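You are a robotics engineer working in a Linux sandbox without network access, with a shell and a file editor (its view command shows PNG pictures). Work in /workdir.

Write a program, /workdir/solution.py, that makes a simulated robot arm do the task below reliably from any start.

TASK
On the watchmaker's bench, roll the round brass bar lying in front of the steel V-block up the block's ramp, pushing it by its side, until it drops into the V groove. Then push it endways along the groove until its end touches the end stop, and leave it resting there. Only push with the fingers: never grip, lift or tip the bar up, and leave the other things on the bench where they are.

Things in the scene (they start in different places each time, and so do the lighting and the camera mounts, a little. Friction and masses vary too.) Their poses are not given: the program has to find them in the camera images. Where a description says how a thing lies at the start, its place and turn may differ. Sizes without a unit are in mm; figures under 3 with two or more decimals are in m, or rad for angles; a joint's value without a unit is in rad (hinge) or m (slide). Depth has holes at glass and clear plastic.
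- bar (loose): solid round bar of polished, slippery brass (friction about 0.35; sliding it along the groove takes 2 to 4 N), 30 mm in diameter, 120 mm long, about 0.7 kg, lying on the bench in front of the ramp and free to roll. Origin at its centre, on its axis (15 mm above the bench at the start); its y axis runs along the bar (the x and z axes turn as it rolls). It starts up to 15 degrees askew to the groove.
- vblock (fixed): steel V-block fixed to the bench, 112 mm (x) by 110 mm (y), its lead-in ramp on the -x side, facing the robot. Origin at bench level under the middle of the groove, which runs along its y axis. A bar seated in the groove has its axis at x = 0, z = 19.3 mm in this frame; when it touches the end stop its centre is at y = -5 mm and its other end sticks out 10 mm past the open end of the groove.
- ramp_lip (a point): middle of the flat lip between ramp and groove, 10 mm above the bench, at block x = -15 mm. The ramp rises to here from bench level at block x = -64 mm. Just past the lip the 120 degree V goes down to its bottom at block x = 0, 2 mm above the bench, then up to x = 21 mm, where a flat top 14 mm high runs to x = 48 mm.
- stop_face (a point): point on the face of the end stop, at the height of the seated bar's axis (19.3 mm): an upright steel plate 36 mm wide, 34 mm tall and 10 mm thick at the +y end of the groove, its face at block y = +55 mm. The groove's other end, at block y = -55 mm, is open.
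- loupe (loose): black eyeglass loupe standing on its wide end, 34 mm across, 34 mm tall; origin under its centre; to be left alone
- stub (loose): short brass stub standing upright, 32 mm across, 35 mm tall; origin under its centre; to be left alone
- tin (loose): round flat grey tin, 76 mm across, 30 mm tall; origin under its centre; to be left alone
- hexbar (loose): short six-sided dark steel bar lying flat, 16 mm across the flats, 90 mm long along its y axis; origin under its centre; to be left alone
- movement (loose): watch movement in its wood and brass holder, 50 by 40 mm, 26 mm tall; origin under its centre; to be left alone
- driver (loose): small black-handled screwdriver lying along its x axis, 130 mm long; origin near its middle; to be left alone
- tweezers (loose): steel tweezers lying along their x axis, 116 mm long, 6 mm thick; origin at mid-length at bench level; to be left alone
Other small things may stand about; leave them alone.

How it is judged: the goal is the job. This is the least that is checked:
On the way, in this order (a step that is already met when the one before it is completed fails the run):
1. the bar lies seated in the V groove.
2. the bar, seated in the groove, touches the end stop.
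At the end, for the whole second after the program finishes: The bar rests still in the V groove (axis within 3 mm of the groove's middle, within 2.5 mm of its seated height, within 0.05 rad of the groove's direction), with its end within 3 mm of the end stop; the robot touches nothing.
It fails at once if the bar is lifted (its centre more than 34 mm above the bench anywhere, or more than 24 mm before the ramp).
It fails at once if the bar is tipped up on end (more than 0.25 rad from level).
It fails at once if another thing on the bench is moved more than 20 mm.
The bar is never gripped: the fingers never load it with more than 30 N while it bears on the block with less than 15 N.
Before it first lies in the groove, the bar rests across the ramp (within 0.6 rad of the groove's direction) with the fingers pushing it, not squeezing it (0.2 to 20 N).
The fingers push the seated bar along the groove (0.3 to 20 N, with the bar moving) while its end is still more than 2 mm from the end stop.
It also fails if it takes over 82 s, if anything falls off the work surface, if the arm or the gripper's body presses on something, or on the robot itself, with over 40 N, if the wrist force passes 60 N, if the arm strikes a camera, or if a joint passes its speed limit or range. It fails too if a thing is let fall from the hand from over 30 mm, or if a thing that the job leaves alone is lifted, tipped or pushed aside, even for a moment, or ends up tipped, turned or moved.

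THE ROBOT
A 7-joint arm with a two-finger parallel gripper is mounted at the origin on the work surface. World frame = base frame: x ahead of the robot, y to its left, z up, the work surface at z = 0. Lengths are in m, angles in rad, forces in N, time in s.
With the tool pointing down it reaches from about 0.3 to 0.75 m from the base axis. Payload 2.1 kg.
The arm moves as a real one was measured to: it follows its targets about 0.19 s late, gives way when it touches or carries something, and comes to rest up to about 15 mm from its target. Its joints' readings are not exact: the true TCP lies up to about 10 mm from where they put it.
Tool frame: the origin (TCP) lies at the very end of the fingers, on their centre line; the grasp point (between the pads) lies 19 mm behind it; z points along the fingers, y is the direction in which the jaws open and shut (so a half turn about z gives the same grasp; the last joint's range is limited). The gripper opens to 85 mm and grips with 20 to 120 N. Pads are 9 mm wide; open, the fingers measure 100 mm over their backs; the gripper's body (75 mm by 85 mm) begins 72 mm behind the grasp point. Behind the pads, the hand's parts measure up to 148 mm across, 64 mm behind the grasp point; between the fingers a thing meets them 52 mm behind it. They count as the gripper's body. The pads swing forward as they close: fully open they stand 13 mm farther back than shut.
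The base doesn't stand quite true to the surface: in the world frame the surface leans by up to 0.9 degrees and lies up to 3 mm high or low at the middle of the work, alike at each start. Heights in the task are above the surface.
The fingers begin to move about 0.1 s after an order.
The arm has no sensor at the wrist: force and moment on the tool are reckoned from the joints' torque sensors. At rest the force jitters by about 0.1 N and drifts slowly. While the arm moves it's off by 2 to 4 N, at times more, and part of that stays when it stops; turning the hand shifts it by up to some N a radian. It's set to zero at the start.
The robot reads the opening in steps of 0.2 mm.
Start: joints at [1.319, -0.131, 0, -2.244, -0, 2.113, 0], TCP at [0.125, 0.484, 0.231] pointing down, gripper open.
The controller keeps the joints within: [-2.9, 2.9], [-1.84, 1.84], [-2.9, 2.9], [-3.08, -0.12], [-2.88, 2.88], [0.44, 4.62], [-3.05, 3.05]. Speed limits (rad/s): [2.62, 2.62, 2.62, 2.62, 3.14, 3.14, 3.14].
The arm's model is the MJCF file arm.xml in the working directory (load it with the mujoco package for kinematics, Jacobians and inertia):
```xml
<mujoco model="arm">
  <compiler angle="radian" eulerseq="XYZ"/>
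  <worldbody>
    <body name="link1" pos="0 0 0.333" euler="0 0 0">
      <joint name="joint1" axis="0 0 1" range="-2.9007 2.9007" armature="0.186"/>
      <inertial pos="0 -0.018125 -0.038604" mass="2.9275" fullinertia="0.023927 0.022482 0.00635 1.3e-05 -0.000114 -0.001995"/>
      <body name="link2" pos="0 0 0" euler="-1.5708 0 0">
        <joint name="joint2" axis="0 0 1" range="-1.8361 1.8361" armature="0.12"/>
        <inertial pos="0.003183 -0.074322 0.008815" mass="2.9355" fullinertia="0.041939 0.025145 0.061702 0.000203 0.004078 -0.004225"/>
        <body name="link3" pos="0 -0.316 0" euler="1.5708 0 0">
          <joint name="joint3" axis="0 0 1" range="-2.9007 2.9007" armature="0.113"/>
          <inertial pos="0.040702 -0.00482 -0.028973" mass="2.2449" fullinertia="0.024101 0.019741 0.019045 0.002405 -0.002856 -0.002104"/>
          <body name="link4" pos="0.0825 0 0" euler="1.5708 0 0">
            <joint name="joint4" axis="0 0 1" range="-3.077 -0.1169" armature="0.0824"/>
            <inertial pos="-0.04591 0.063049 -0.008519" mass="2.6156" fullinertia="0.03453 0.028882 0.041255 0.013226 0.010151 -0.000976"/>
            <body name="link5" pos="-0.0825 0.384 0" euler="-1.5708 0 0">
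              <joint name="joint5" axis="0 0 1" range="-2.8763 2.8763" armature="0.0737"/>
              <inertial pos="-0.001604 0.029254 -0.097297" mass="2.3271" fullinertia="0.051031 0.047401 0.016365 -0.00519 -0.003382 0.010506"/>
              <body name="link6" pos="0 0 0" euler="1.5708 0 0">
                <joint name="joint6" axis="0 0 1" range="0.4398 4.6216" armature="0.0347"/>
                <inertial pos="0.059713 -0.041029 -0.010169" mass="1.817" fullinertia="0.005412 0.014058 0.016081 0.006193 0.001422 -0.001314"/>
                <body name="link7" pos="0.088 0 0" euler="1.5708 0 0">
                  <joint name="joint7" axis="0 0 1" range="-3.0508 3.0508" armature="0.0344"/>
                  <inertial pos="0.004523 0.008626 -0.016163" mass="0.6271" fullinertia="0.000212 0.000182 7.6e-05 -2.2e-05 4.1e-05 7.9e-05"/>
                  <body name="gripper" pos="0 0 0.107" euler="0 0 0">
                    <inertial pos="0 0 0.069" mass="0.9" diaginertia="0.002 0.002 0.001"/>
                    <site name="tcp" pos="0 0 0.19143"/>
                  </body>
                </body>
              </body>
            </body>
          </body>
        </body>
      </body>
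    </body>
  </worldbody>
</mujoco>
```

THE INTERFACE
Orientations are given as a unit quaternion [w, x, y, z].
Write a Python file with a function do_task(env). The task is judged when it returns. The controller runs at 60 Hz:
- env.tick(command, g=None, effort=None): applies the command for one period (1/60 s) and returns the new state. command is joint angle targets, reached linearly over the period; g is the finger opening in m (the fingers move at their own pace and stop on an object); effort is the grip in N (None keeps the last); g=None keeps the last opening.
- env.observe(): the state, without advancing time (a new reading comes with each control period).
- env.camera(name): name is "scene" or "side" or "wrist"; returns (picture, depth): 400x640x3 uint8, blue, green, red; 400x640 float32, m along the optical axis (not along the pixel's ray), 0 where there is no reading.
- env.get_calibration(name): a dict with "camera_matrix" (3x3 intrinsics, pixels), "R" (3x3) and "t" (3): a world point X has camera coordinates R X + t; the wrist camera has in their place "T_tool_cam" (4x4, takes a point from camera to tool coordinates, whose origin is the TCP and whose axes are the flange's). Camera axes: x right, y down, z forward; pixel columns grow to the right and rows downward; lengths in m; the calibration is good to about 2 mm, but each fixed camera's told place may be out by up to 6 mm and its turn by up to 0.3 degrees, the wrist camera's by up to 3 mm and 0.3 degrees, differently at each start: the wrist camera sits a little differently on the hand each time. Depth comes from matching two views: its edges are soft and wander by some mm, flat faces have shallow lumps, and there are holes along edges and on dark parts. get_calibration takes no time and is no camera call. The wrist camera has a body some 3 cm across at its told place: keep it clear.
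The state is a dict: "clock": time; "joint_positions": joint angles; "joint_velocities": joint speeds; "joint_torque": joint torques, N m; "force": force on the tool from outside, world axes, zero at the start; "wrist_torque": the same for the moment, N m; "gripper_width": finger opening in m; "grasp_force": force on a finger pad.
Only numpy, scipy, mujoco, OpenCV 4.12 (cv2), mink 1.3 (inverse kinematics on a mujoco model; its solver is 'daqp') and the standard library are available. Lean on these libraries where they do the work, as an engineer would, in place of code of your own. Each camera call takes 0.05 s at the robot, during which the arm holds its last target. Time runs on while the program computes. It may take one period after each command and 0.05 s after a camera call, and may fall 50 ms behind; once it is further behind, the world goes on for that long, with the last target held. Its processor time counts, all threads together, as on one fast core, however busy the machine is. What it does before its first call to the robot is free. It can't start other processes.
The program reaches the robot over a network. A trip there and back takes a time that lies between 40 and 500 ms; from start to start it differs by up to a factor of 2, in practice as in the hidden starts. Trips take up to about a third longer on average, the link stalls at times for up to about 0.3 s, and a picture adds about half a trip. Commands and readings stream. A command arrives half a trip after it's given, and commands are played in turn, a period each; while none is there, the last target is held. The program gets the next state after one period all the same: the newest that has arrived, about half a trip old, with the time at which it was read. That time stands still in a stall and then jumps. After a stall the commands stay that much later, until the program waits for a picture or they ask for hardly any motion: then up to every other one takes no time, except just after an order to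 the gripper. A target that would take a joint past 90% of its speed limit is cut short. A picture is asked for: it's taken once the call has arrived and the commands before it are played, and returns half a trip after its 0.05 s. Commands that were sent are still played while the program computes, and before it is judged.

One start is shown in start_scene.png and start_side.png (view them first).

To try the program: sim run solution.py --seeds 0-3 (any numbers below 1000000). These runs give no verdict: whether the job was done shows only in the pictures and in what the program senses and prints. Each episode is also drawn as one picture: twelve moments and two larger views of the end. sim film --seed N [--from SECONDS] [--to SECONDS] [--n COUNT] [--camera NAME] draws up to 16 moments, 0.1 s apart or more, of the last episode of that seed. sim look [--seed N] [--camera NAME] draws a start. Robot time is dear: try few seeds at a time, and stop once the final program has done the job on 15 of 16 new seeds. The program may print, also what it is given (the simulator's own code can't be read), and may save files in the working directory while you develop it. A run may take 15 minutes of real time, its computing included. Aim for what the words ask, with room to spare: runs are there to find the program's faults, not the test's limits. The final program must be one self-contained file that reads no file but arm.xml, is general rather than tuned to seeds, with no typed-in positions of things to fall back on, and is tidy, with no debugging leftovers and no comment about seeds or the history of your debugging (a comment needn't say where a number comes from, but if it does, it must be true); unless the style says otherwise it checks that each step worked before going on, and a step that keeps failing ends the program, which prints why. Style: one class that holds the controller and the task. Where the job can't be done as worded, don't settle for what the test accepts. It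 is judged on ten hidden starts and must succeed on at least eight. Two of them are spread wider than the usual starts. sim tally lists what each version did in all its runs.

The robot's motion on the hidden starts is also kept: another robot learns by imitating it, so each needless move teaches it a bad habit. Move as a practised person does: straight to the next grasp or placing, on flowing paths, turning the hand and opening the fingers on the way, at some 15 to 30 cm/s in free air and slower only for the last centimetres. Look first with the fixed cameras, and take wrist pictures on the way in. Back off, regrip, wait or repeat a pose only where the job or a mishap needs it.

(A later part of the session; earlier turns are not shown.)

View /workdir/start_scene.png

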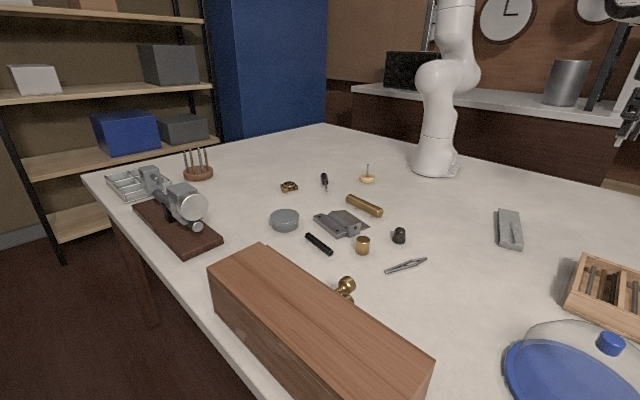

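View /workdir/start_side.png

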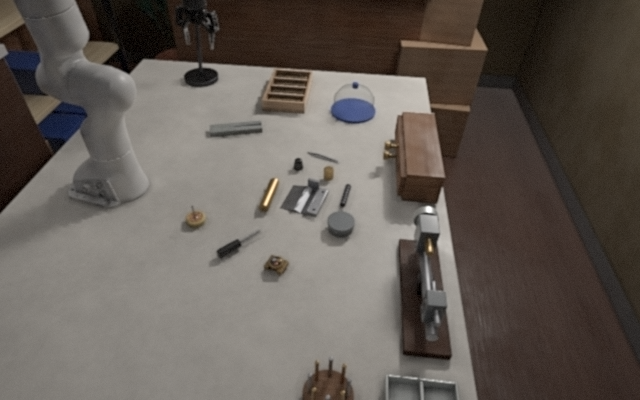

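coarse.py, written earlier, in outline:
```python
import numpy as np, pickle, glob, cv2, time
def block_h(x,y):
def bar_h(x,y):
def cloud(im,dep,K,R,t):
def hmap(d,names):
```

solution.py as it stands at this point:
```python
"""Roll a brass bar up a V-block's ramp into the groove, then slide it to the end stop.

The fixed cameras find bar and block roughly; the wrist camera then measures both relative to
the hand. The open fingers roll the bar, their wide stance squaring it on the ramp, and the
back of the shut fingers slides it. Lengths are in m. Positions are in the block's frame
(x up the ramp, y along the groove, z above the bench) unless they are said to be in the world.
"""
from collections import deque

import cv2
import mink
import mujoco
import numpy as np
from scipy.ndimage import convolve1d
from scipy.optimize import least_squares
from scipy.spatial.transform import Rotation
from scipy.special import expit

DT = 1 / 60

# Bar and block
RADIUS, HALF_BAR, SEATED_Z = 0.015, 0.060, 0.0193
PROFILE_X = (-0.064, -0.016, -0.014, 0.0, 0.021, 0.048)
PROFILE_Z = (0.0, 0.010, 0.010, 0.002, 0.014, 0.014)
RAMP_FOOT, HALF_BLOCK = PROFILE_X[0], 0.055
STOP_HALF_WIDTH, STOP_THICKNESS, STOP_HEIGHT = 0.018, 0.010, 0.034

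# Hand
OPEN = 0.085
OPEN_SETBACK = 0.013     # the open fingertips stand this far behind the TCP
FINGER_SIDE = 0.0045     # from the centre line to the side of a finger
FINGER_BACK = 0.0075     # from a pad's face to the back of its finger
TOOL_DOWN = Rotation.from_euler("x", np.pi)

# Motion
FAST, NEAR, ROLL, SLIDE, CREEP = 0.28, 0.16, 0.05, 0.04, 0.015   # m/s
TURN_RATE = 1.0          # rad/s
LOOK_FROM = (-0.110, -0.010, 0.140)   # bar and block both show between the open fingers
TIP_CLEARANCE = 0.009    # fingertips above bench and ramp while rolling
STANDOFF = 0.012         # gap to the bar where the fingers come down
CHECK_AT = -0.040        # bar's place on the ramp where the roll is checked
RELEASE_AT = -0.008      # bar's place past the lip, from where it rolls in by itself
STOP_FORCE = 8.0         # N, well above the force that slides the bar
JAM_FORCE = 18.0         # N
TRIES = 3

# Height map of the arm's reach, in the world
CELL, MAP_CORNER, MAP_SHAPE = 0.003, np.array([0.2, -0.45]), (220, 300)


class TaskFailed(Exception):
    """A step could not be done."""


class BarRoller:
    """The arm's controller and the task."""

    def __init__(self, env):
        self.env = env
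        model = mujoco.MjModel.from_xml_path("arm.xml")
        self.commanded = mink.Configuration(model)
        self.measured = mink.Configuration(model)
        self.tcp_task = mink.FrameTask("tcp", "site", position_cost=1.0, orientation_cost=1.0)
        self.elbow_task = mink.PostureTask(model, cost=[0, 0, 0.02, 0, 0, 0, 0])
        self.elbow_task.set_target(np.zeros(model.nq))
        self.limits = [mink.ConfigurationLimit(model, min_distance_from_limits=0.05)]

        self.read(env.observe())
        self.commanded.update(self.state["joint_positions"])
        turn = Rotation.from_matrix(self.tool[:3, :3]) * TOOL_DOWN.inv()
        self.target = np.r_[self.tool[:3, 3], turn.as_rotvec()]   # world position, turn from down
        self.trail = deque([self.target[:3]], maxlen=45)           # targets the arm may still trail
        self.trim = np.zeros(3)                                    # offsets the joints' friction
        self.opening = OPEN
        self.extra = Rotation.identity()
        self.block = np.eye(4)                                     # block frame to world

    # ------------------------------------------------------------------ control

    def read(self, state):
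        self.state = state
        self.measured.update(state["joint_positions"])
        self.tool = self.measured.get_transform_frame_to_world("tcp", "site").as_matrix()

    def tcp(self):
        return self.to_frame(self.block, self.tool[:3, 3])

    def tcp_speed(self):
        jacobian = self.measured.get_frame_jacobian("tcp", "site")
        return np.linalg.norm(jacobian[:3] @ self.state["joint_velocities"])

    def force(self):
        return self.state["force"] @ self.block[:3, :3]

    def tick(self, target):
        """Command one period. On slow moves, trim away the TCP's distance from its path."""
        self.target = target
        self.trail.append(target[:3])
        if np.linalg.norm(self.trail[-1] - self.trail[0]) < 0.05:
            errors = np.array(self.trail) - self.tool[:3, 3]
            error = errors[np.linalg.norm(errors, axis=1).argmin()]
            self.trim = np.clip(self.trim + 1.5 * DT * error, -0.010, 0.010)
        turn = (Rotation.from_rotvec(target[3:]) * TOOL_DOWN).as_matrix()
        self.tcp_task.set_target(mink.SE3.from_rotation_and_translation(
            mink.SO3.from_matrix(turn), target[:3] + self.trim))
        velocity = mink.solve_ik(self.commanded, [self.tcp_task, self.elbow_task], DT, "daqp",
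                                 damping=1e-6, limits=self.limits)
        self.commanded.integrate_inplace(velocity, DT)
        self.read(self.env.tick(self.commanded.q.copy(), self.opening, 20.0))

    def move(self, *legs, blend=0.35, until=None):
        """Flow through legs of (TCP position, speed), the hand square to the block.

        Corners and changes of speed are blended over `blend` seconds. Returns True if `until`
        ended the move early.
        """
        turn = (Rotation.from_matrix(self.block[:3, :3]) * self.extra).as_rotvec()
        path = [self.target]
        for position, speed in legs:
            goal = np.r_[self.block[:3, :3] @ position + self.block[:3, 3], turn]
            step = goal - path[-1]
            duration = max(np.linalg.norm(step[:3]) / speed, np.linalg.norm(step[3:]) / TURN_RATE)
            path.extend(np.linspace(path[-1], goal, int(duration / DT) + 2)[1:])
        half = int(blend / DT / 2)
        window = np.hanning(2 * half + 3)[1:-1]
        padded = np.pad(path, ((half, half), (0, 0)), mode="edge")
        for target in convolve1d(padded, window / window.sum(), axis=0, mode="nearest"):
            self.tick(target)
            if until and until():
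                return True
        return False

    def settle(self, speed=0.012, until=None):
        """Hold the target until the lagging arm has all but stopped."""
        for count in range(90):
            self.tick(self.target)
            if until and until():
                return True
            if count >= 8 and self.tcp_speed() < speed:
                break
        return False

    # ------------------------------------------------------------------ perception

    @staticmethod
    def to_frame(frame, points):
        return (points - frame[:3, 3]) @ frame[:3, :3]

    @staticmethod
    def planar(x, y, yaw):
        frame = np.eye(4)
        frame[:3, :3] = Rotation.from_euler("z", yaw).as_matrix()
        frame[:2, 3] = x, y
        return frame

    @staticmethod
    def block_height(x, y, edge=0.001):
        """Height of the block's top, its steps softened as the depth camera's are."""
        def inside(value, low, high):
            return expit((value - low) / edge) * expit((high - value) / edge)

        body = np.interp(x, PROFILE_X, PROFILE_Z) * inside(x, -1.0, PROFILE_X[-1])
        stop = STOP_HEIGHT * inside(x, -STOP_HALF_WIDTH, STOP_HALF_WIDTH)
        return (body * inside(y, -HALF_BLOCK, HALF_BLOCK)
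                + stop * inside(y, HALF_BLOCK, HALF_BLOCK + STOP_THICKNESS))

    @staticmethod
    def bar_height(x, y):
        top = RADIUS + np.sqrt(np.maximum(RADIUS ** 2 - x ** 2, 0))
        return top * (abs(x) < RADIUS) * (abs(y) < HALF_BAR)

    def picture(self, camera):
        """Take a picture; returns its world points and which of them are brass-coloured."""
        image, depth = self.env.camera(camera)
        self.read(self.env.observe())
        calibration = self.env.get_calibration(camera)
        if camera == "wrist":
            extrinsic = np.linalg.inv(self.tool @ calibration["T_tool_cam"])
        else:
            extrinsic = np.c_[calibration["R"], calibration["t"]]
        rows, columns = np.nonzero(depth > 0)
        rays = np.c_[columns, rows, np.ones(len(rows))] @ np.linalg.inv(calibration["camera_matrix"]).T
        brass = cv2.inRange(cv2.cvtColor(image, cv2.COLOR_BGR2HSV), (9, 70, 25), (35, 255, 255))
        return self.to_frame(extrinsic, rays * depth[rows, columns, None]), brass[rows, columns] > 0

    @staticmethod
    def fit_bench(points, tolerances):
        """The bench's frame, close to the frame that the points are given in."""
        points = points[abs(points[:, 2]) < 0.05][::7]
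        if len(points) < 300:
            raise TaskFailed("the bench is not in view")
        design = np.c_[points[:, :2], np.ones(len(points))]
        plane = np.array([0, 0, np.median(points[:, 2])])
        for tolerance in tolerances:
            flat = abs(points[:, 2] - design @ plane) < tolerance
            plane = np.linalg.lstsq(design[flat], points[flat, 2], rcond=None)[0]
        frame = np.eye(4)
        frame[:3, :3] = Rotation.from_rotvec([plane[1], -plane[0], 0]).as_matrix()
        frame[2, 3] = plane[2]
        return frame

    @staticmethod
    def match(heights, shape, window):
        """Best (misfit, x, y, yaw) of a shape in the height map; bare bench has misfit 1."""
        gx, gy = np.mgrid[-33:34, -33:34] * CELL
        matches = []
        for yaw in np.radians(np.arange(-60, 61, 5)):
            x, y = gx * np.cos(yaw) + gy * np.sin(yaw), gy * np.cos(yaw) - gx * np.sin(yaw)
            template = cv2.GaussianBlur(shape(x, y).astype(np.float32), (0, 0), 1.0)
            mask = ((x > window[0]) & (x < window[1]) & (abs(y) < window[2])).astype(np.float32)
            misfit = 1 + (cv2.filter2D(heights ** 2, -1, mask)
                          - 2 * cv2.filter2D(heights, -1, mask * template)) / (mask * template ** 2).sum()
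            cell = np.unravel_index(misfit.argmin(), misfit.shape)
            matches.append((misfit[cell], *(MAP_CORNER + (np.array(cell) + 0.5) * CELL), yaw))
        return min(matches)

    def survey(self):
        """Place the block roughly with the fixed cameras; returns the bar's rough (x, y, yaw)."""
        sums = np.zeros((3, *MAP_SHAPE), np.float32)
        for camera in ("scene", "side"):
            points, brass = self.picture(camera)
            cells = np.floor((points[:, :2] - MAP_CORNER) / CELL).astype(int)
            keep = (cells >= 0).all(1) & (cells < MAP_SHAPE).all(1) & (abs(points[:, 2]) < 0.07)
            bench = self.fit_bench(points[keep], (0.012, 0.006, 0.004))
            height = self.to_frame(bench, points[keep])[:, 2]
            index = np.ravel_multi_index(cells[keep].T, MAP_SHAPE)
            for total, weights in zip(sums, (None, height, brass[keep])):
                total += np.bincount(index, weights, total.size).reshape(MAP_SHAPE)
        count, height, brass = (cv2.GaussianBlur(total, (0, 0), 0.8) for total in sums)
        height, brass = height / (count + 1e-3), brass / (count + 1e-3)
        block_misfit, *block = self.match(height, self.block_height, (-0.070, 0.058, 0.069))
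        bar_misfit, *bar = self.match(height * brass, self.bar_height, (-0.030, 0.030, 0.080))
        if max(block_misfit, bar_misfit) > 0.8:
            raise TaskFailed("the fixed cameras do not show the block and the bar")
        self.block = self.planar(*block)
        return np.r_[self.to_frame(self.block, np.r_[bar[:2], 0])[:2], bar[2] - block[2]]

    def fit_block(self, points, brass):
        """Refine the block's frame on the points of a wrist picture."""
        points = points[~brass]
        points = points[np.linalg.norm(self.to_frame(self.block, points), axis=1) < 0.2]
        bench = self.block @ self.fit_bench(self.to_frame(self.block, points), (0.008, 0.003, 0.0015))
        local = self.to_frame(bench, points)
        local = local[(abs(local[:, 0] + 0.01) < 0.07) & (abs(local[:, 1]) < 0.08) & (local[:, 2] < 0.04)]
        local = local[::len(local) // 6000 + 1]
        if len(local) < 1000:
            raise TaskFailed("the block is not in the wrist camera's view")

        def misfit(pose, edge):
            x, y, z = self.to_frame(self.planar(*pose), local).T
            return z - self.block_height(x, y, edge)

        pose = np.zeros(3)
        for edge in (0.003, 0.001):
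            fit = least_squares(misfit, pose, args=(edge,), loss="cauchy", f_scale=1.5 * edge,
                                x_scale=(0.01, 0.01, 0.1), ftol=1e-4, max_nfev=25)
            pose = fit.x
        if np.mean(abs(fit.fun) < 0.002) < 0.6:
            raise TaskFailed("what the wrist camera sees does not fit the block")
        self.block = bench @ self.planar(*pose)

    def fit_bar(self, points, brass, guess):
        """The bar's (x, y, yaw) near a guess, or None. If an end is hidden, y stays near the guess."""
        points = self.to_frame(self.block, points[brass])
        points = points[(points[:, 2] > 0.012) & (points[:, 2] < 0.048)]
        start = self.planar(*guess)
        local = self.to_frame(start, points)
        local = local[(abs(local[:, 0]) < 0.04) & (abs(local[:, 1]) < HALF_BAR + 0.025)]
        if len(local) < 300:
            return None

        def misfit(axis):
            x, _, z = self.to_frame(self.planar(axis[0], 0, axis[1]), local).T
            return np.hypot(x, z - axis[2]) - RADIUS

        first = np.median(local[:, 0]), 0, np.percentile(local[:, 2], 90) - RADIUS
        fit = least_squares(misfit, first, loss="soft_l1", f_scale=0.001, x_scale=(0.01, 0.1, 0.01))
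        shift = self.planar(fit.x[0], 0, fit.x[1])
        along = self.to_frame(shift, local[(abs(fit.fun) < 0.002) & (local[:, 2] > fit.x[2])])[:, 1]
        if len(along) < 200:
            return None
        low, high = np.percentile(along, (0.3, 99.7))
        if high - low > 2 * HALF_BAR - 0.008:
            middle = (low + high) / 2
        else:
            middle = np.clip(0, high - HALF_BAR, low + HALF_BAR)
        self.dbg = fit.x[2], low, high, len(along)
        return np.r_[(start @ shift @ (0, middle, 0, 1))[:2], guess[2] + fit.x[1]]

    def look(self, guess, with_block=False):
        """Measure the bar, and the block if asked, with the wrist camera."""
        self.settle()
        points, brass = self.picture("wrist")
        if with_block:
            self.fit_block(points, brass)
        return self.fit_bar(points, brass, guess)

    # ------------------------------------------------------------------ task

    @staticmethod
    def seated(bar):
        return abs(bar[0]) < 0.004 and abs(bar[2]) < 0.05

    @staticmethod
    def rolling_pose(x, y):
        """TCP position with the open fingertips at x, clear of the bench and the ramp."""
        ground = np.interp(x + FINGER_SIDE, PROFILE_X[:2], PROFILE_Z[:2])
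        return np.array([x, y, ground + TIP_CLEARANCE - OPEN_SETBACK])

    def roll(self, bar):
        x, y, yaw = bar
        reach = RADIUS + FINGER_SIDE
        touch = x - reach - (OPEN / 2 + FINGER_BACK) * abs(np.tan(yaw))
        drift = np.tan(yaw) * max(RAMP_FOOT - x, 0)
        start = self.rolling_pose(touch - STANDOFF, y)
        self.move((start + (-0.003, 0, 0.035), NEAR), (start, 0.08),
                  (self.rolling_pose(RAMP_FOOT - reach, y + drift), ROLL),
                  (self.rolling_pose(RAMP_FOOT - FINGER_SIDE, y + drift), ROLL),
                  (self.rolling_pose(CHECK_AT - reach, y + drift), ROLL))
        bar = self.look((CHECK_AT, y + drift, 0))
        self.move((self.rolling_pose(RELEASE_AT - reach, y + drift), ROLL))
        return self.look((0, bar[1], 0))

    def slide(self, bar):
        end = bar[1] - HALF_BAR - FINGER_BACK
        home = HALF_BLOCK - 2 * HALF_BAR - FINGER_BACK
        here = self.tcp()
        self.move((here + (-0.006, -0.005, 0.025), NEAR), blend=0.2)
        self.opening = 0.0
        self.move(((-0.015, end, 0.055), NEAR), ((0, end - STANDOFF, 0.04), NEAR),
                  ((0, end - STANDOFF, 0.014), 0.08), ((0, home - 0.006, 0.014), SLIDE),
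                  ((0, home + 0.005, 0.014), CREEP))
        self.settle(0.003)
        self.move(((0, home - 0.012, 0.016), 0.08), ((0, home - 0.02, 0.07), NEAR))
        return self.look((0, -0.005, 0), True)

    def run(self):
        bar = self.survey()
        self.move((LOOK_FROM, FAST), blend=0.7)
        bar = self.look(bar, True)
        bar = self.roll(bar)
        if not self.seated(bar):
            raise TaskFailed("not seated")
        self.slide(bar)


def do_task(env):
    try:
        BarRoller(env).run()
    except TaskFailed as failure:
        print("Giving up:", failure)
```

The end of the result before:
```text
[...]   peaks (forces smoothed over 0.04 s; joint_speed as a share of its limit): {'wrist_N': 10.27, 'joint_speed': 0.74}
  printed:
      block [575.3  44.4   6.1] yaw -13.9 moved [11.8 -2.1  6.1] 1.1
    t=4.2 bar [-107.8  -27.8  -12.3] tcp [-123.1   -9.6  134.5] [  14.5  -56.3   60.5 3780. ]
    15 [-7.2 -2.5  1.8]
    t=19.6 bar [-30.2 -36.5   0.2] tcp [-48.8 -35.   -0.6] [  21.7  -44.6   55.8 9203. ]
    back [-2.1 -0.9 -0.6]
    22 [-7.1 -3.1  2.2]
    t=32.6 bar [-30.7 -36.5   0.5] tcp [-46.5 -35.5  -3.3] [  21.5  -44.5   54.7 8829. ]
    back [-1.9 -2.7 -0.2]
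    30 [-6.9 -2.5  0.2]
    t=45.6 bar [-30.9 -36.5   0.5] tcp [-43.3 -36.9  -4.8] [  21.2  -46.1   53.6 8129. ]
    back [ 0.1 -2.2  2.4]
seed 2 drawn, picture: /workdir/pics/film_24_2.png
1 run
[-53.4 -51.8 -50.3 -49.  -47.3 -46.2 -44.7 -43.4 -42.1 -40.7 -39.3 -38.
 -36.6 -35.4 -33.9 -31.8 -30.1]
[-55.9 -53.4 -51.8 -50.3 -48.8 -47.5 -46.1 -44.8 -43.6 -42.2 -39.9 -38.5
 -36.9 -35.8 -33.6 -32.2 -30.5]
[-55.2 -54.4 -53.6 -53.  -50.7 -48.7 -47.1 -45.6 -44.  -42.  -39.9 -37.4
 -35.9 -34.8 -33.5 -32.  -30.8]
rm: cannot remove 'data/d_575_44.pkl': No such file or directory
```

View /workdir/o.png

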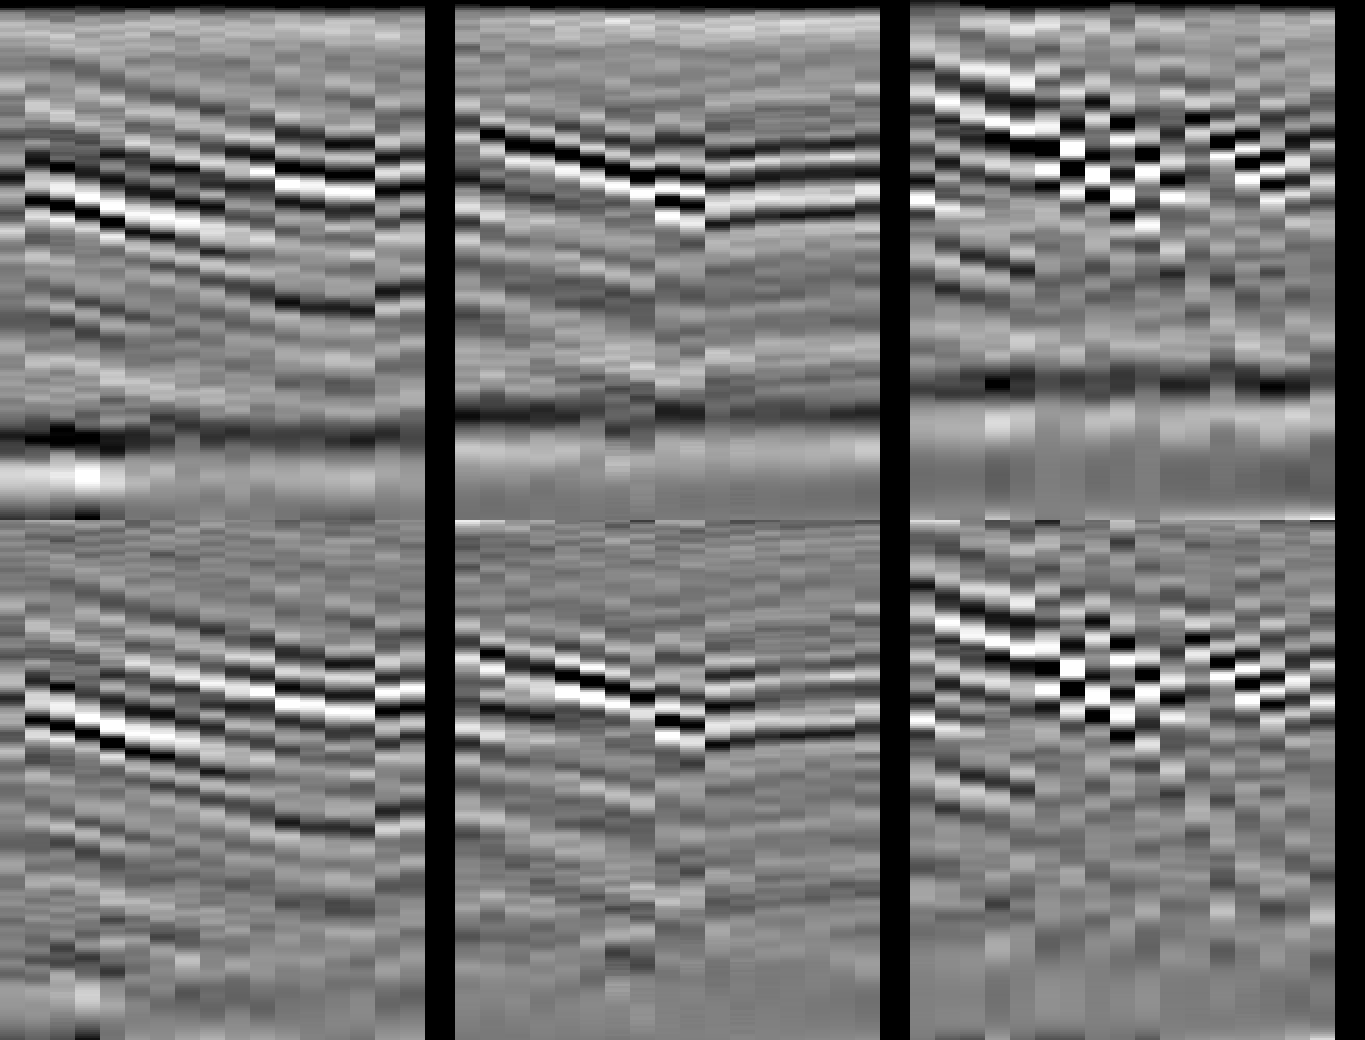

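```bash
cd /workdir; cat > chk.py <<'E'
from coarse import *
np.set_printoptions(precision=1,suppress=True,linewidth=200)
from scipy.spatial import cKDTree
ims=[];ref=None;cr=[]
for f in sorted(glob.glob('data/g_*')):
    d=pickle.load(open(f,'rb')); c=d['side_cal']; im,dep=d['side']; K,R,t=c['camera_matrix'],c['R'],c['t']
    xs,ys=np.meshgrid(np.arange(.15,.75,.002),np.arange(.35,-.35,-.002))
    p=np.stack([xs,ys,xs*0],-1)@R.T+t
    ims.append(cv2.remap(im,(p[...,0]/p[...,2]*K[0,0]+K[0,2]).astype('f4'),(p[...,1]/p[...,2]*K[0,0]+K[1,2]).astype('f4'),1))
    c=d['wrist_cal'];Tc=c['T_tool_cam']
    X,col=cloud(*d['wrist'],c['camera_matrix'],Tc[:3,:3].T,-Tc[:3,:3].T@Tc[:3,3]); X=X*1e3
    F=X[(X[:,2]<0)&(X[:,2]>-75)&(abs(X[:,0])<25)&(abs(X[:,1])<75)]
    if ref is None: ref=F;tree=cKDTree(F); nb=F[tree.query(F,25)[1]]; cen=nb.mean(1); w,v=np.linalg.eigh(np.einsum('nki,nkj->nij',nb-cen[:,None],nb-cen[:,None])); nrm=v[:,:,0]
    s=np.zeros(3)
    for i in range(25):
        dd,j=tree.query(F-s); k=dd<2.5; s+=np.linalg.lstsq(nrm[j[k]],((F-s-cen[j])*nrm[j]).sum(1)[k],rcond=None)[0]
    band=F[(F[:,2]>-50)&(F[:,2]<-30)]
    L,Rr=band[band[:,1]<0],band[band[:,1]>0]
    # silhouette of tips in depth
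    dep=d['wrist'][1]; m=cv2.medianBlur(((dep>0)&(dep<.25)).astype('u1'),5); 
    tips=[]
    for a,b in((200,320),(340,480)):
        vv,uu=np.nonzero(m[200:300,a:b]); k=vv<=vv.min()+6; tips+= [vv[k].mean()+200,uu[k].mean()+a]
    print('icp',s,'x',np.percentile(band[:,0],[10,30,50]),'y',(np.percentile(L[:,1],85)+np.percentile(Rr[:,1],15))/2,np.array(tips))
    cr.append(cv2.resize(d['wrist'][0][235:305,200:275],None,fx=4,fy=4,interpolation=2))
cv2.imwrite('o.png',np.vstack([np.hstack(ims[:6]),np.hstack(ims[6:]),np.hstack(cr[:6]),np.hstack(cr[6:])]))
d=pickle.load(open(sorted(glob.glob('data/p_*'))[0],'rb'));(im,dep),l=d['shots'][0];T=l['T']@Tc
X,col=cloud(im,dep,c['camera_matrix'],T[:3,:3].T,-T[:3,:3].T@T[:3,3]); X=X[(X[:,0]<.36)&(X[:,2]>.015)&(X[:,1]<.1)&(X[:,2]<.1)]; print(np.median(X,0)*1e3,np.percentile(X[:,2],[90,99,100])*1e3)
E
python chk.py
```

View /workdir/o.png

```text
icp [-0.  -0.   0.1] x [-6.1 -4.5 -2.4] y 2.1103008539353034 [252.7 241.7 250.6 420.2]
icp [-1.3 -2.2 -0.5] x [-7.3 -5.5 -3.2] y 0.10846037607402081 [251.5 243.7 249.8 425.4]
icp [ 0.8 -2.3  0.7] x [-5.2 -3.5 -1.6] y -0.12066161233518713 [251.6 248.4 252.7 425.8]
icp [-0.  -3.  -1.2] x [-6.2 -4.2 -2.1] y -0.864874768471612 [252.4 247.7 252.8 428.8]
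icp [-1.8 -2.1  2.9] x [-8.2 -6.3 -4.1] y 0.12038898807457343 [246.7 247.2 244.7 421. ]
icp [-3.4 -2.8  2.1] x [-9.5 -7.8 -5.6] y -0.5110493504212172 [243.6 247.  243.5 425. ]
icp [-1.5 -2.8 -2.5] x [-7.3 -5.1 -3.4] y -0.6136151523555782 [250.3 248.1 250.7 428.4]
icp [-1.3 -1.1 -0.3] x [-7.4 -5.6 -3.5] y 1.0746126260992028 [250.4 244.2 249.5 424.1]
icp [-0.9 -0.8 -0.9] x [-6.7 -5.  -3.1] y 1.2610780325893707 [250.4 246.5 251.7 425. ]
icp [-1.2 -3.3 -0.3] x [-7.  -5.4 -3.4] y -1.0658433745657128 [249.5 249.2 248.5 428. ]
icp [ 0.2 -0.1  1.4] x [-5.7 -4.4 -2.4] y 2.0519086739409538 [250.6 244.7 249.4 420.3]
icp [ 1.1 -2.9  1.3] x [-5.  -3.5 -1.2] y -0.6451577714542047 [251.7 248.5 252.6 424.7]
[ 268.6 -108.7   20.5] [30.4 62.  65.8]
```

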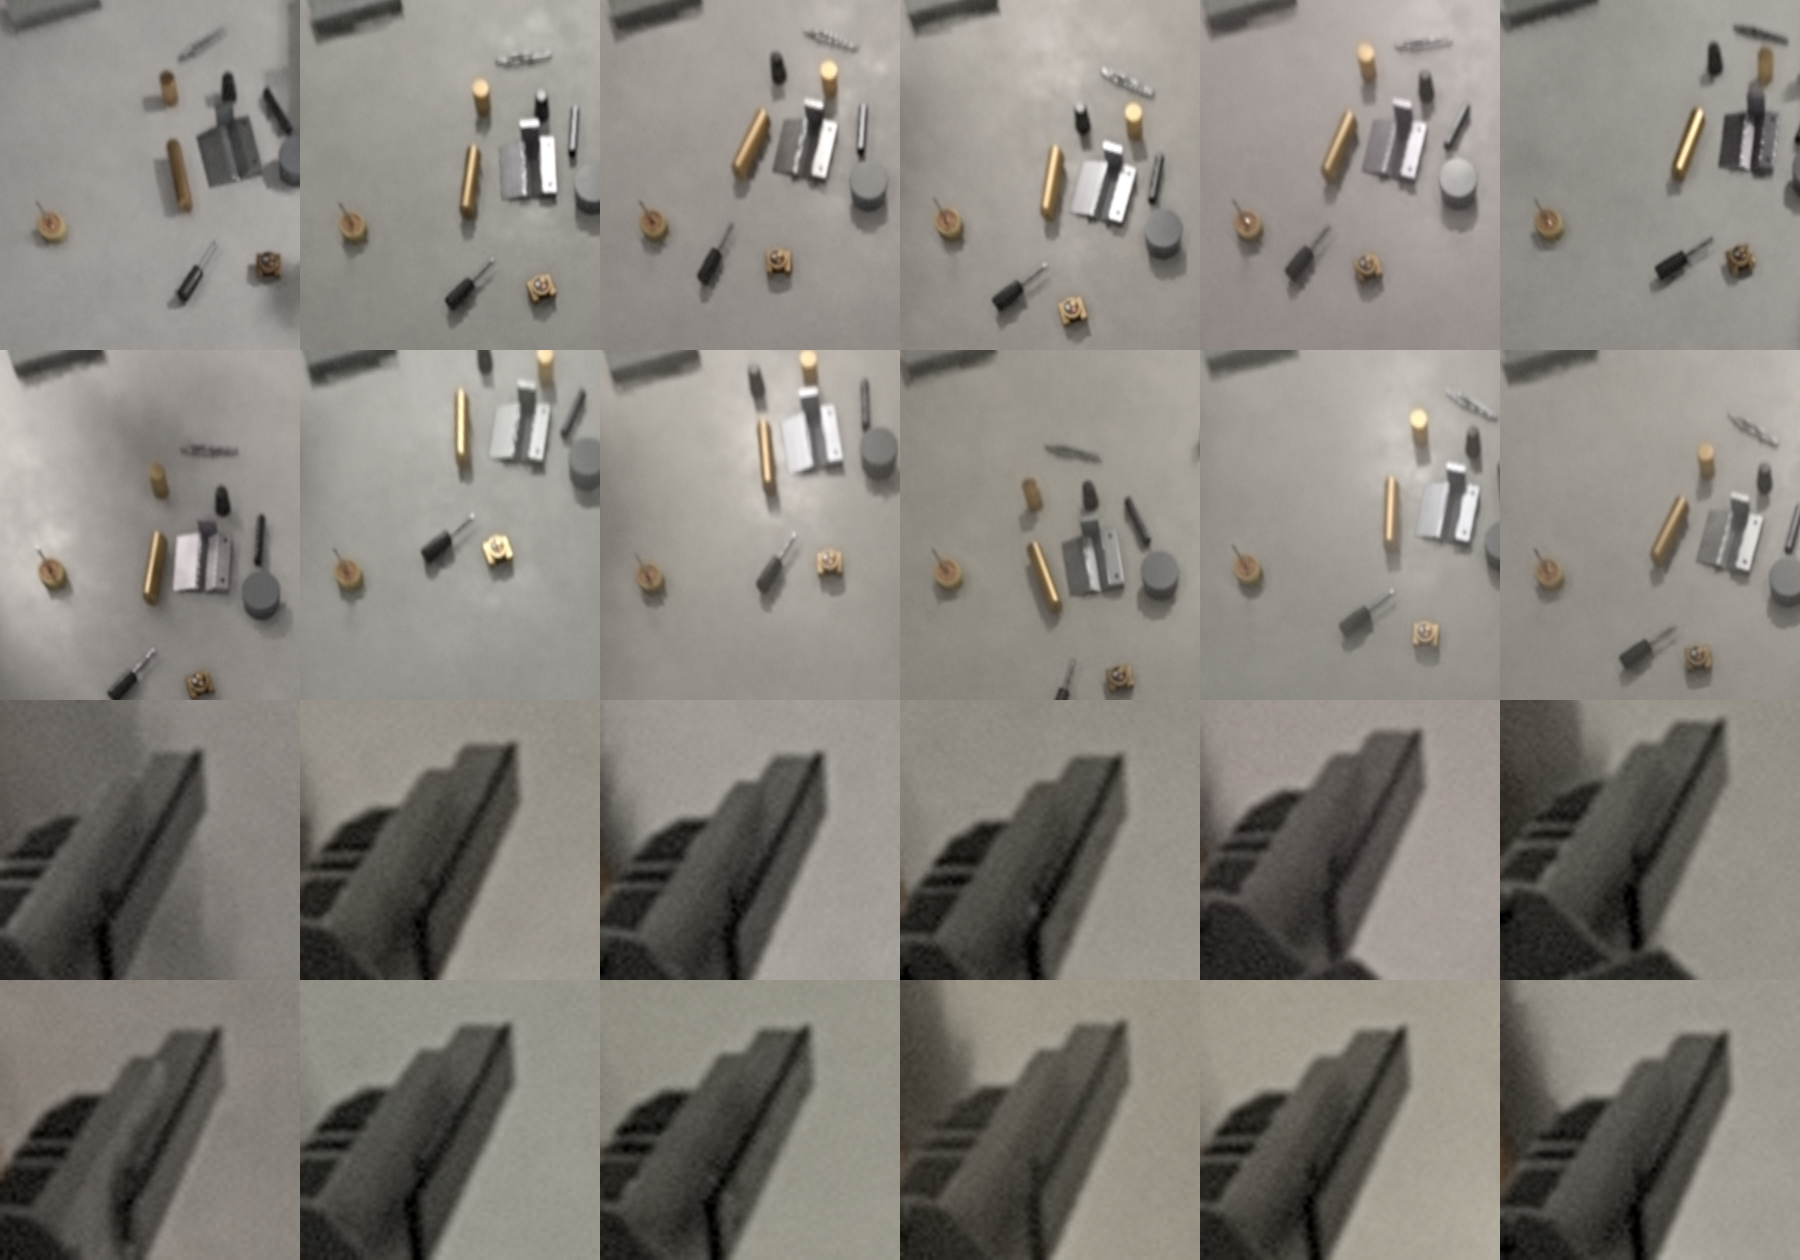

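```bash
cd /workdir; python - <<'E'
s=open('solution.py').read()
a=s.index('"""Roll a'); b=s.index('    # ------------------------------------------------------------------ perception')
head='''"""Roll a brass bar up a V-block's ramp into the groove, then slide it to the end stop.

The fixed cameras find bar and block roughly; the wrist camera then measures both relative to
the fingers. The open fingers roll the bar, their wide stance squaring it on the ramp. They lean
so that their tips push below its axis: upright fingers hold the brass harder than the ramp does,
and it would skid instead of turning. The back of the shut fingers then slides it to the stop.

Lengths are in m. Positions are in the block's frame (x up the ramp, y along the groove, z above
the bench) unless they are said to be in the world's or the tool's.
"""
from collections import deque

import cv2
import mink
import mujoco
import numpy as np
from scipy.ndimage import convolve1d
from scipy.optimize import least_squares
from scipy.spatial.transform import Rotation
from scipy.special import expit

DT = 1 / 60

# Bar and block
RADIUS, HALF_BAR, SEATED_Z = 0.015, 0.060, 0.0193
PROFILE_X = (-0.064, -0.016, -0.014, 0.0, 0.021, 0.048)
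PROFILE_Z = (0.0, 0.010, 0.010, 0.002, 0.014, 0.014)
RAMP_FOOT, HALF_BLOCK = PROFILE_X[0], 0.055
STOP_HALF_WIDTH, STOP_THICKNESS, STOP_HEIGHT = 0.018, 0.010, 0.034

# Hand
OPEN = 0.085
OPEN_SETBACK = 0.013     # the open fingertips stand this far behind the TCP
FINGER_SIDE = 0.0045     # from the centre line to the side of a fingertip
FINGER_BACK = 0.0075     # from a pad's face to the back of its fingertip
SHANK_SIDE = 0.009       # from the centre line to the side of a finger, 30 mm above its tip
TOOL_DOWN = Rotation.from_euler("x", np.pi)

# Arm
JOINT_SLACK = np.array([6, 6, 8, 13, 15, 19, 16]) * 1e-3   # rad by which friction holds joints back
LEAN = np.radians(36)
LEAN_BY_REACH = (0.34, 0.385, 0.42, 0.44), np.radians((0, 10, 22, 36))   # keeps the elbow in range

# Motion
FAST, NEAR, ROLL, SLIDE, CREEP = 0.28, 0.16, 0.05, 0.04, 0.015   # m/s
TURN_RATE = 1.0          # rad/s
LOOK_FROM = (-0.105, -0.010, 0.085)   # fingertips; bar and block both show between the fingers
TIP_CLEARANCE = 0.004    # fingertips above bench and ramp while rolling
STANDOFF = 0.012         # gap to the bar where the fingers come down
TRIES = 3

# Height map of the arm's reach, in the world
CELL, MAP_CORNER, MAP_SHAPE = 0.003, np.array([0.2, -0.45]), (220, 300)


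class TaskFailed(Exception):
    """A step could not be done."""


class BarRoller:
    """The arm's controller and the task."""

    def __init__(self, env):
        self.env = env
        model = mujoco.MjModel.from_xml_path("arm.xml")
        self.commanded = mink.Configuration(model)
        self.measured = mink.Configuration(model)
        self.tcp_task = mink.FrameTask("tcp", "site", position_cost=1.0, orientation_cost=0.5)
        self.posture_task = mink.PostureTask(model, cost=[0, 0, 0.006, 0, 0.006, 0, 0])
        self.posture_task.set_target(np.zeros(model.nq))
        self.limits = [mink.ConfigurationLimit(model, min_distance_from_limits=0.05)]

        self.read(env.observe())
        self.commanded.update(self.state["joint_positions"])
        turn = Rotation.from_matrix(self.tool[:3, :3]) * TOOL_DOWN.inv()
        self.target = np.r_[self.tool[:3, 3], turn.as_rotvec()]   # world position, turn from down
        self.trail = deque([self.target[:3]], maxlen=45)           # targets the arm may still trail
        self.lead = np.zeros(model.nq)                             # takes up the joints' slack
        self.trim = np.zeros(3)                                    # takes up what error is left
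        self.opening = OPEN
        self.mount_error = None                                    # of the wrist camera, tool frame
        self.block = np.eye(4)                                     # block frame to world

    # ------------------------------------------------------------------ control

    def read(self, state):
        self.state = state
        self.measured.update(state["joint_positions"])
        self.tool = self.measured.get_transform_frame_to_world("tcp", "site").as_matrix()

    def tcp(self):
        return self.to_frame(self.block, self.tool[:3, 3])

    def tcp_speed(self):
        jacobian = self.measured.get_frame_jacobian("tcp", "site")
        return np.linalg.norm(jacobian[:3] @ self.state["joint_velocities"])

    def force(self):
        return self.state["force"] @ self.block[:3, :3]

    def tick(self, target):
        """Command one period. On slow moves, trim away the TCP's distance from its path."""
        self.target = target
        self.trail.append(target[:3])
        if np.linalg.norm(self.trail[-1] - self.trail[0]) < 0.05:
            errors = np.array(self.trail) - self.tool[:3, 3]
            error = errors[np.linalg.norm(errors, axis=1).argmin()]
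            self.trim = np.clip(self.trim + 1.5 * DT * error, -0.010, 0.010)
        turn = (Rotation.from_rotvec(target[3:]) * TOOL_DOWN).as_matrix()
        self.tcp_task.set_target(mink.SE3.from_rotation_and_translation(
            mink.SO3.from_matrix(turn), target[:3] + self.trim))
        velocity = mink.solve_ik(self.commanded, [self.tcp_task, self.posture_task], DT, "daqp",
                                 damping=1e-3, limits=self.limits)
        self.commanded.integrate_inplace(velocity, DT)
        self.lead = np.clip(self.lead + 2 * velocity * DT, -JOINT_SLACK, JOINT_SLACK)
        self.read(self.env.tick(self.commanded.q + self.lead, self.opening, 20.0))

    def pose(self, tip, shut=False):
        """Target with the fingertips at `tip`, square to the block, leaning as far as reach allows."""
        tip = self.block[:3, :3] @ tip + self.block[:3, 3]
        lean = np.interp(np.hypot(*tip[:2]), *LEAN_BY_REACH)
        turn = Rotation.from_matrix(self.block[:3, :3]) * Rotation.from_euler("y", -lean)
        return np.r_[tip + turn.apply((0, 0, 0 if shut else -OPEN_SETBACK)), turn.as_rotvec()]

    def move(self, *legs, blend=0.35, until=None):
        """Flow through legs of (target, speed), blending corners over `blend` seconds.

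        Returns True if `until` ended the move early.
        """
        path = [self.target]
        for goal, speed in legs:
            step = goal - path[-1]
            duration = max(np.linalg.norm(step[:3]) / speed, np.linalg.norm(step[3:]) / TURN_RATE)
            path.extend(np.linspace(path[-1], goal, int(duration / DT) + 2)[1:])
        half = int(blend / DT / 2)
        window = np.hanning(2 * half + 3)[1:-1]
        padded = np.pad(path, ((half, half), (0, 0)), mode="edge")
        for target in convolve1d(padded, window / window.sum(), axis=0, mode="nearest"):
            self.tick(target)
            if until and until():
                return True
        return False

    def settle(self, speed=0.012, until=None):
        """Hold the target until the lagging arm has all but stopped."""
        for count in range(90):
            self.tick(self.target)
            if until and until():
                return True
            if count >= 8 and self.tcp_speed() < speed:
                break
        return False

'''
s=head+s[b:]
a=s.index('    def picture('); b=s.index('    @staticmethod\n    def fit_bench')
s=s[:a]+'''    def picture(self, camera):
        """Take a picture; returns its world points and which of them are brass-coloured."""
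        image, depth = self.env.camera(camera)
        self.read(self.env.observe())
        calibration = self.env.get_calibration(camera)
        rows, columns = np.nonzero(depth > 0)
        rays = np.c_[columns, rows, np.ones(len(rows))] @ np.linalg.inv(calibration["camera_matrix"]).T
        points = rays * depth[rows, columns, None]
        if camera == "wrist":
            mount = calibration["T_tool_cam"]
            points = points @ mount[:3, :3].T + mount[:3, 3]
            if self.mount_error is None:
                self.mount_error = self.fit_fingers(points, mount[:3, 3])
            points = (points - self.mount_error) @ self.tool[:3, :3].T + self.tool[:3, 3]
        else:
            points = (points - calibration["t"]) @ calibration["R"]
        brass = cv2.inRange(cv2.cvtColor(image, cv2.COLOR_BGR2HSV), (9, 70, 25), (35, 255, 255))
        return points, brass[rows, columns] > 0

    @staticmethod
    def fit_fingers(points, eye):
        """How far the wrist camera, at `eye`, misplaces the open fingers among its tool-frame points.

        Their near sides give x and their pads give y; the line of sight past their tips gives z.
        """
        x, y, z = points.T
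        fingers = (abs(x) < 0.025) & (abs(abs(y) - OPEN / 2) < 0.03) & (z > -0.075) & (z < 0.02)
        shanks = fingers & (z > -0.05) & (z < -0.03)
        left, right = shanks & (y > 0), shanks & (y < 0)
        if min(left.sum(), right.sum()) < 50:
            raise TaskFailed("the wrist camera does not show the open fingers")
        dx = np.percentile(x[shanks], 30) + SHANK_SIDE
        dy = (np.percentile(y[left], 15) + np.percentile(y[right], 85)) / 2
        slopes = (x - eye[0]) / (z - eye[2])
        slope = np.mean([np.percentile(slopes[fingers & side], 1) for side in (y > 0, y < 0)])
        dz = eye[2] + (dx - FINGER_SIDE - eye[0]) / slope + OPEN_SETBACK
        return np.array([dx, dy, dz])

'''+s[b:]
open('solution.py','w').write(s)
E
cat > off.py <<'E'
exec(open('solution.py').read())
import glob,pickle
from coarse import cloud
np.set_printoptions(precision=2,suppress=True,linewidth=200)
icp=np.array([[0,0,0],[-1.3,-2.2,-.5],[.8,-2.3,.7],[0,-3,-1.2],[-1.8,-2.1,2.9],[-3.4,-2.8,2.1],[-1.5,-2.8,-2.5],[-1.3,-1.1,-.3],[-.9,-.8,-.9],[-1.2,-3.3,-.3],[.2,-.1,1.4],[1.1,-2.9,1.3]])
for f,i in zip(sorted(glob.glob('data/g_*')),icp):
    d=pickle.load(open(f,'rb')); c=d['wrist_cal'];Tc=c['T_tool_cam']
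    X,col=cloud(*d['wrist'],c['camera_matrix'],Tc[:3,:3].T,-Tc[:3,:3].T@Tc[:3,3])
    e=BarRoller.fit_fingers(X,Tc[:3,3])*1e3; print(e,e-i,(e-i)@[.588,0,-.809])
class Fake:
    def __init__(s): s.q=np.array([1.319,-.131,0,-2.244,0,2.113,0]); s.Q=[]
    def observe(s): return dict(joint_positions=s.q,joint_velocities=np.zeros(7),force=np.zeros(3))
    def tick(s,q,g,e): s.q=s.r.commanded.q.copy(); s.Q.append(q); return s.observe()
for bx,by,yaw in [(.5,0,0),(.5,-.15,.4),(.5,.2,-.4),(.54,-.08,.26),(.56,.18,-.26),(.6,.25,-.45),(.6,-.2,.45),(.6,-.2,-.45),(.7,.2,-.4),(.72,-.1,.3),(.62,0,0)]:
    e=Fake(); r=BarRoller(e); e.r=r; r.block=r.planar(bx,by,yaw); err=[]
    r.move((r.pose(LOOK_FROM),FAST),blend=.7); err.append(np.linalg.norm(r.tool[:3,3]-r.target[:3]))
    for p,v in [((-.165,-.03,.007),NEAR),((-.13,-.03,.007),ROLL),((-.11,-.03,.007),ROLL),((-.08,-.03,.007),ROLL),((-.023,-.03,.015),ROLL),((0,-.13,.05),NEAR),((0,-.07,.015),.05)]:
        r.move((r.pose(p),v)); err.append(np.linalg.norm(r.tool[:3,3]-r.target[:3]))
    Q=np.array(e.Q); print(bx,by,yaw,'v',abs(np.diff(Q,axis=0)).max(0)*60,'min',Q.min(0)[[2,3,4]],'max',Q.max(0)[[2,4,5]],'err %.1f'%(max(err)*1e3))
E
python off.py
```

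```text
[ 4.44  2.11 -1.42] [ 4.44  2.11 -1.42] 3.764250108038903
[ 3.47  0.11 -1.69] [ 4.77  2.31 -1.19] 3.7680842935256886
[ 5.53 -0.12  0.37] [ 4.73  2.18 -0.33] 3.0466984728151787
[ 4.77 -0.86 -1.33] [ 4.77  2.14 -0.13] 2.907061927418713
[2.69 0.12 1.84] [ 4.49  2.22 -1.06] 3.4951074434969556
[ 1.19 -0.51  2.17] [4.59 2.29 0.07] 2.641263105464478
[ 3.88 -0.61 -0.74] [5.38 2.19 1.76] 1.7422901932940593
[ 3.4   1.07 -0.95] [ 4.7   2.17 -0.65] 3.2851860657128547
[ 3.98  1.26 -1.19] [ 4.88  2.06 -0.29] 3.101451305446135
[ 3.61 -1.07 -0.04] [4.81 2.23 0.26] 2.61926997251783
[4.64 2.05 0.99] [ 4.44  2.15 -0.41] 2.9429966208245166
[ 5.51 -0.64  0.34] [ 4.41  2.26 -0.96] 3.3723824637976887
0.5 0 0 v [0.81 0.59 0.57 0.72 0.71 0.6  0.53] min [-0.16 -3.03 -0.5 ] max [0.22 0.19 3.91] err 0.1
0.5 -0.15 0.4 v [4.06 4.7  6.12 1.39 6.88 4.48 4.05] min [-2.19 -3.04 -1.58] max [-0.    0.38  3.28] err 0.4
0.5 0.2 -0.4 v [0.71 0.43 0.38 0.56 1.15 0.75 1.65] min [-0.22 -2.75 -1.93] max [ 0.23 -0.    2.86] err 0.2
0.54 -0.08 0.26 v [2.99 2.66 5.14 1.07 5.79 2.44 3.3 ] min [-2.05 -3.04 -2.1 ] max [-0.  -0.   2.8] err 0.6
0.56 0.18 -0.26 v [1.08 0.54 0.44 0.64 1.81 0.6  2.12] min [-0.06 -2.77 -2.14] max [ 0.22 -0.    2.93] err 0.3
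0.6 0.25 -0.45 v [0.47 0.49 0.31 0.49 0.9  0.47 1.4 ] min [-1.06 -2.56 -1.25] max [0.02 0.12 3.25] err 0.1
0.6 -0.2 0.45 v [1.57 1.41 3.5  0.8  3.89 1.46 1.86] min [-2.28 -3.04 -1.02] max [-0.    0.1   3.06] err 0.3
0.6 -0.2 -0.45 v [2.14 0.93 2.45 1.13 3.12 1.23 3.44] min [-0.57 -3.04 -2.72] max [ 0.89 -0.    3.18] err 0.7
0.7 0.2 -0.4 v [0.53 0.56 0.42 0.57 0.88 0.55 1.26] min [-0.88 -2.54 -1.25] max [-0.    0.07  3.26] err 0.2
0.72 -0.1 0.3 v [4.95 2.4  5.66 0.76 4.   2.62 3.23] min [-2.53 -2.92 -0.66] max [-0.    0.98  3.35] err 0.3
0.62 0 0 v [1.66 0.87 1.27 0.72 1.69 0.89 1.33] min [-0.06 -3.01 -0.35] max [0.42 0.09 3.99] err 0.0
```

```bash
cd /workdir; for c in "0.01, 0, 0.05" "0.02, 0, 0.1" "0.005, 0, 0.05"; do sed -i "s/cost=\[0, 0, .*, 0, 0\])/cost=[0, 0, $c, 0, 0])/" solution.py; echo $c; python off.py | tail -11; done
```

```text
0.01, 0, 0.05
0.5 0 0 v [1.34 0.59 0.93 0.72 0.28 0.65 0.53] min [-0.06 -3.03 -0.07] max [0.74 0.04 3.91] err 0.4
0.5 -0.15 0.4 v [1.2  0.72 1.79 1.49 1.21 0.76 1.34] min [-2.2  -3.04 -0.04] max [0.07 0.17 3.29] err 1.1
0.5 0.2 -0.4 v [1.33 0.43 1.14 0.57 0.23 0.52 0.85] min [-0.   -2.9  -0.08] max [2.12 0.01 3.47] err 1.6
0.54 -0.08 0.26 v [1.3  0.64 2.19 1.24 0.77 0.81 0.88] min [-2.31 -3.04 -0.04] max [0.1 0.1 3.6] err 1.7
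0.56 0.18 -0.26 v [1.96 0.37 1.62 0.65 0.24 0.74 0.77] min [-0.   -2.87 -0.07] max [2.3  0.   3.57] err 1.2
0.6 0.25 -0.45 v [2.24 0.52 1.93 0.57 0.58 0.52 0.85] min [-0.   -2.57 -0.13] max [2.25 0.02 3.25] err 0.8
0.6 -0.2 0.45 v [1.29 0.65 1.79 1.07 0.17 0.73 0.78] min [-2.34 -3.04 -0.05] max [0.05 0.04 3.06] err 0.8
0.6 -0.2 -0.45 v [ 5.51 18.44  9.33  3.5   5.63 13.02 13.34] min [-0.   -3.04 -1.01] max [2.56 0.06 4.59] err 16.6
0.7 0.2 -0.4 v [2.58 0.56 2.19 0.57 0.67 0.55 0.75] min [-0.   -2.56 -0.13] max [2.42 0.03 3.26] err 0.7
0.72 -0.1 0.3 v [2.23 0.53 2.75 0.68 0.33 0.54 0.44] min [-2.55 -2.92 -0.05] max [0.08 0.05 3.35] err 0.9
0.62 0 0 v [0.85 0.79 0.9  0.72 0.67 0.87 0.72] min [-0.   -3.02 -0.05] max [0.45 0.04 3.99] err 0.1
0.02, 0, 0.1
0.5 0 0 v [1.3  0.59 0.87 0.72 0.1  0.65 0.52] min [-0.05 -3.03 -0.05] max [0.72 0.03 3.91] err 1.6
0.5 -0.15 0.4 v [1.17 0.72 1.68 1.63 0.1  0.76 0.96] min [-2.2  -3.04 -0.02] max [0.08 0.04 3.29] err 4.5
0.5 0.2 -0.4 v [1.32 0.43 1.12 0.57 0.21 0.51 0.85] min [-0.   -2.9  -0.06] max [2.12 0.01 3.46] err 7.3
0.54 -0.08 0.26 v [1.23 0.65 1.88 1.2  0.14 0.79 0.68] min [-2.3  -3.04 -0.03] max [0.11 0.06 3.59] err 8.5
0.56 0.18 -0.26 v [1.92 0.36 1.58 0.65 0.21 0.73 0.78] min [-0.   -2.87 -0.06] max [2.3  0.   3.56] err 4.9
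0.6 0.25 -0.45 v [1.81 0.52 1.5  0.57 0.31 0.51 0.86] min [-0.   -2.58 -0.08] max [2.25 0.02 3.25] err 3.2
0.6 -0.2 0.45 v [1.25 0.65 1.73 1.06 0.14 0.73 0.76] min [-2.33 -3.04 -0.05] max [0.06 0.04 3.06] err 3.3
0.6 -0.2 -0.45 v [4.98 0.87 4.96 0.97 0.79 0.93 1.3 ] min [-0.   -3.04 -0.64] max [2.56 0.05 3.95] err 29.4
0.7 0.2 -0.4 v [2.15 0.57 1.77 0.57 0.38 0.55 0.75] min [-0.   -2.57 -0.08] max [2.42 0.03 3.26] err 2.9
0.72 -0.1 0.3 v [2.03 0.55 2.54 0.68 0.19 0.54 0.43] min [-2.54 -2.92 -0.05] max [0.09 0.04 3.35] err 3.5
0.62 0 0 v [0.81 0.79 1.16 0.72 0.44 0.87 0.74] min [-0.   -3.02 -0.03] max [0.44 0.03 3.99] err 0.4
0.005, 0, 0.05
0.5 0 0 v [1.38 0.59 0.97 0.72 0.24 0.66 0.57] min [-0.07 -3.03 -0.05] max [0.77 0.04 3.91] err 0.1
0.5 -0.15 0.4 v [1.21 0.72 1.92 1.35 1.75 0.76 1.85] min [-2.2  -3.04 -0.4 ] max [0.08 0.02 3.29] err 0.3
0.5 0.2 -0.4 v [1.35 0.43 1.12 0.57 0.28 0.52 0.86] min [-0.   -2.9  -0.07] max [2.13 0.01 3.47] err 0.4
0.54 -0.08 0.26 v [1.31 0.65 2.13 1.26 0.54 0.82 0.78] min [-2.32 -3.04 -0.03] max [0.11 0.05 3.6 ] err 0.4
0.56 0.18 -0.26 v [1.95 0.37 1.6  0.65 0.26 0.75 0.78] min [-0.   -2.87 -0.06] max [2.32 0.01 3.57] err 0.3
0.6 0.25 -0.45 v [2.   0.51 1.67 0.57 0.37 0.52 0.87] min [-0.   -2.57 -0.09] max [2.25 0.02 3.25] err 0.2
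0.6 -0.2 0.45 v [1.29 0.65 1.79 1.08 0.15 0.73 0.77] min [-2.35 -3.04 -0.03] max [0.06 0.03 3.06] err 0.2
0.6 -0.2 -0.45 v [5.69 0.73 5.22 1.02 1.17 0.94 1.03] min [-0.   -3.04 -1.01] max [2.59 0.04 4.02] err 9.2
0.7 0.2 -0.4 v [2.19 0.56 1.79 0.57 0.27 0.55 0.75] min [-0.   -2.56 -0.08] max [2.42 0.02 3.26] err 0.2
0.72 -0.1 0.3 v [2.25 0.53 2.77 0.68 0.21 0.54 0.44] min [-2.55 -2.92 -0.04] max [0.08 0.04 3.35] err 0.2
0.62 0 0 v [0.89 0.78 0.79 0.72 0.54 0.87 0.65] min [-0.   -3.02 -0.04] max [0.46 0.05 3.99] err 0.0
```

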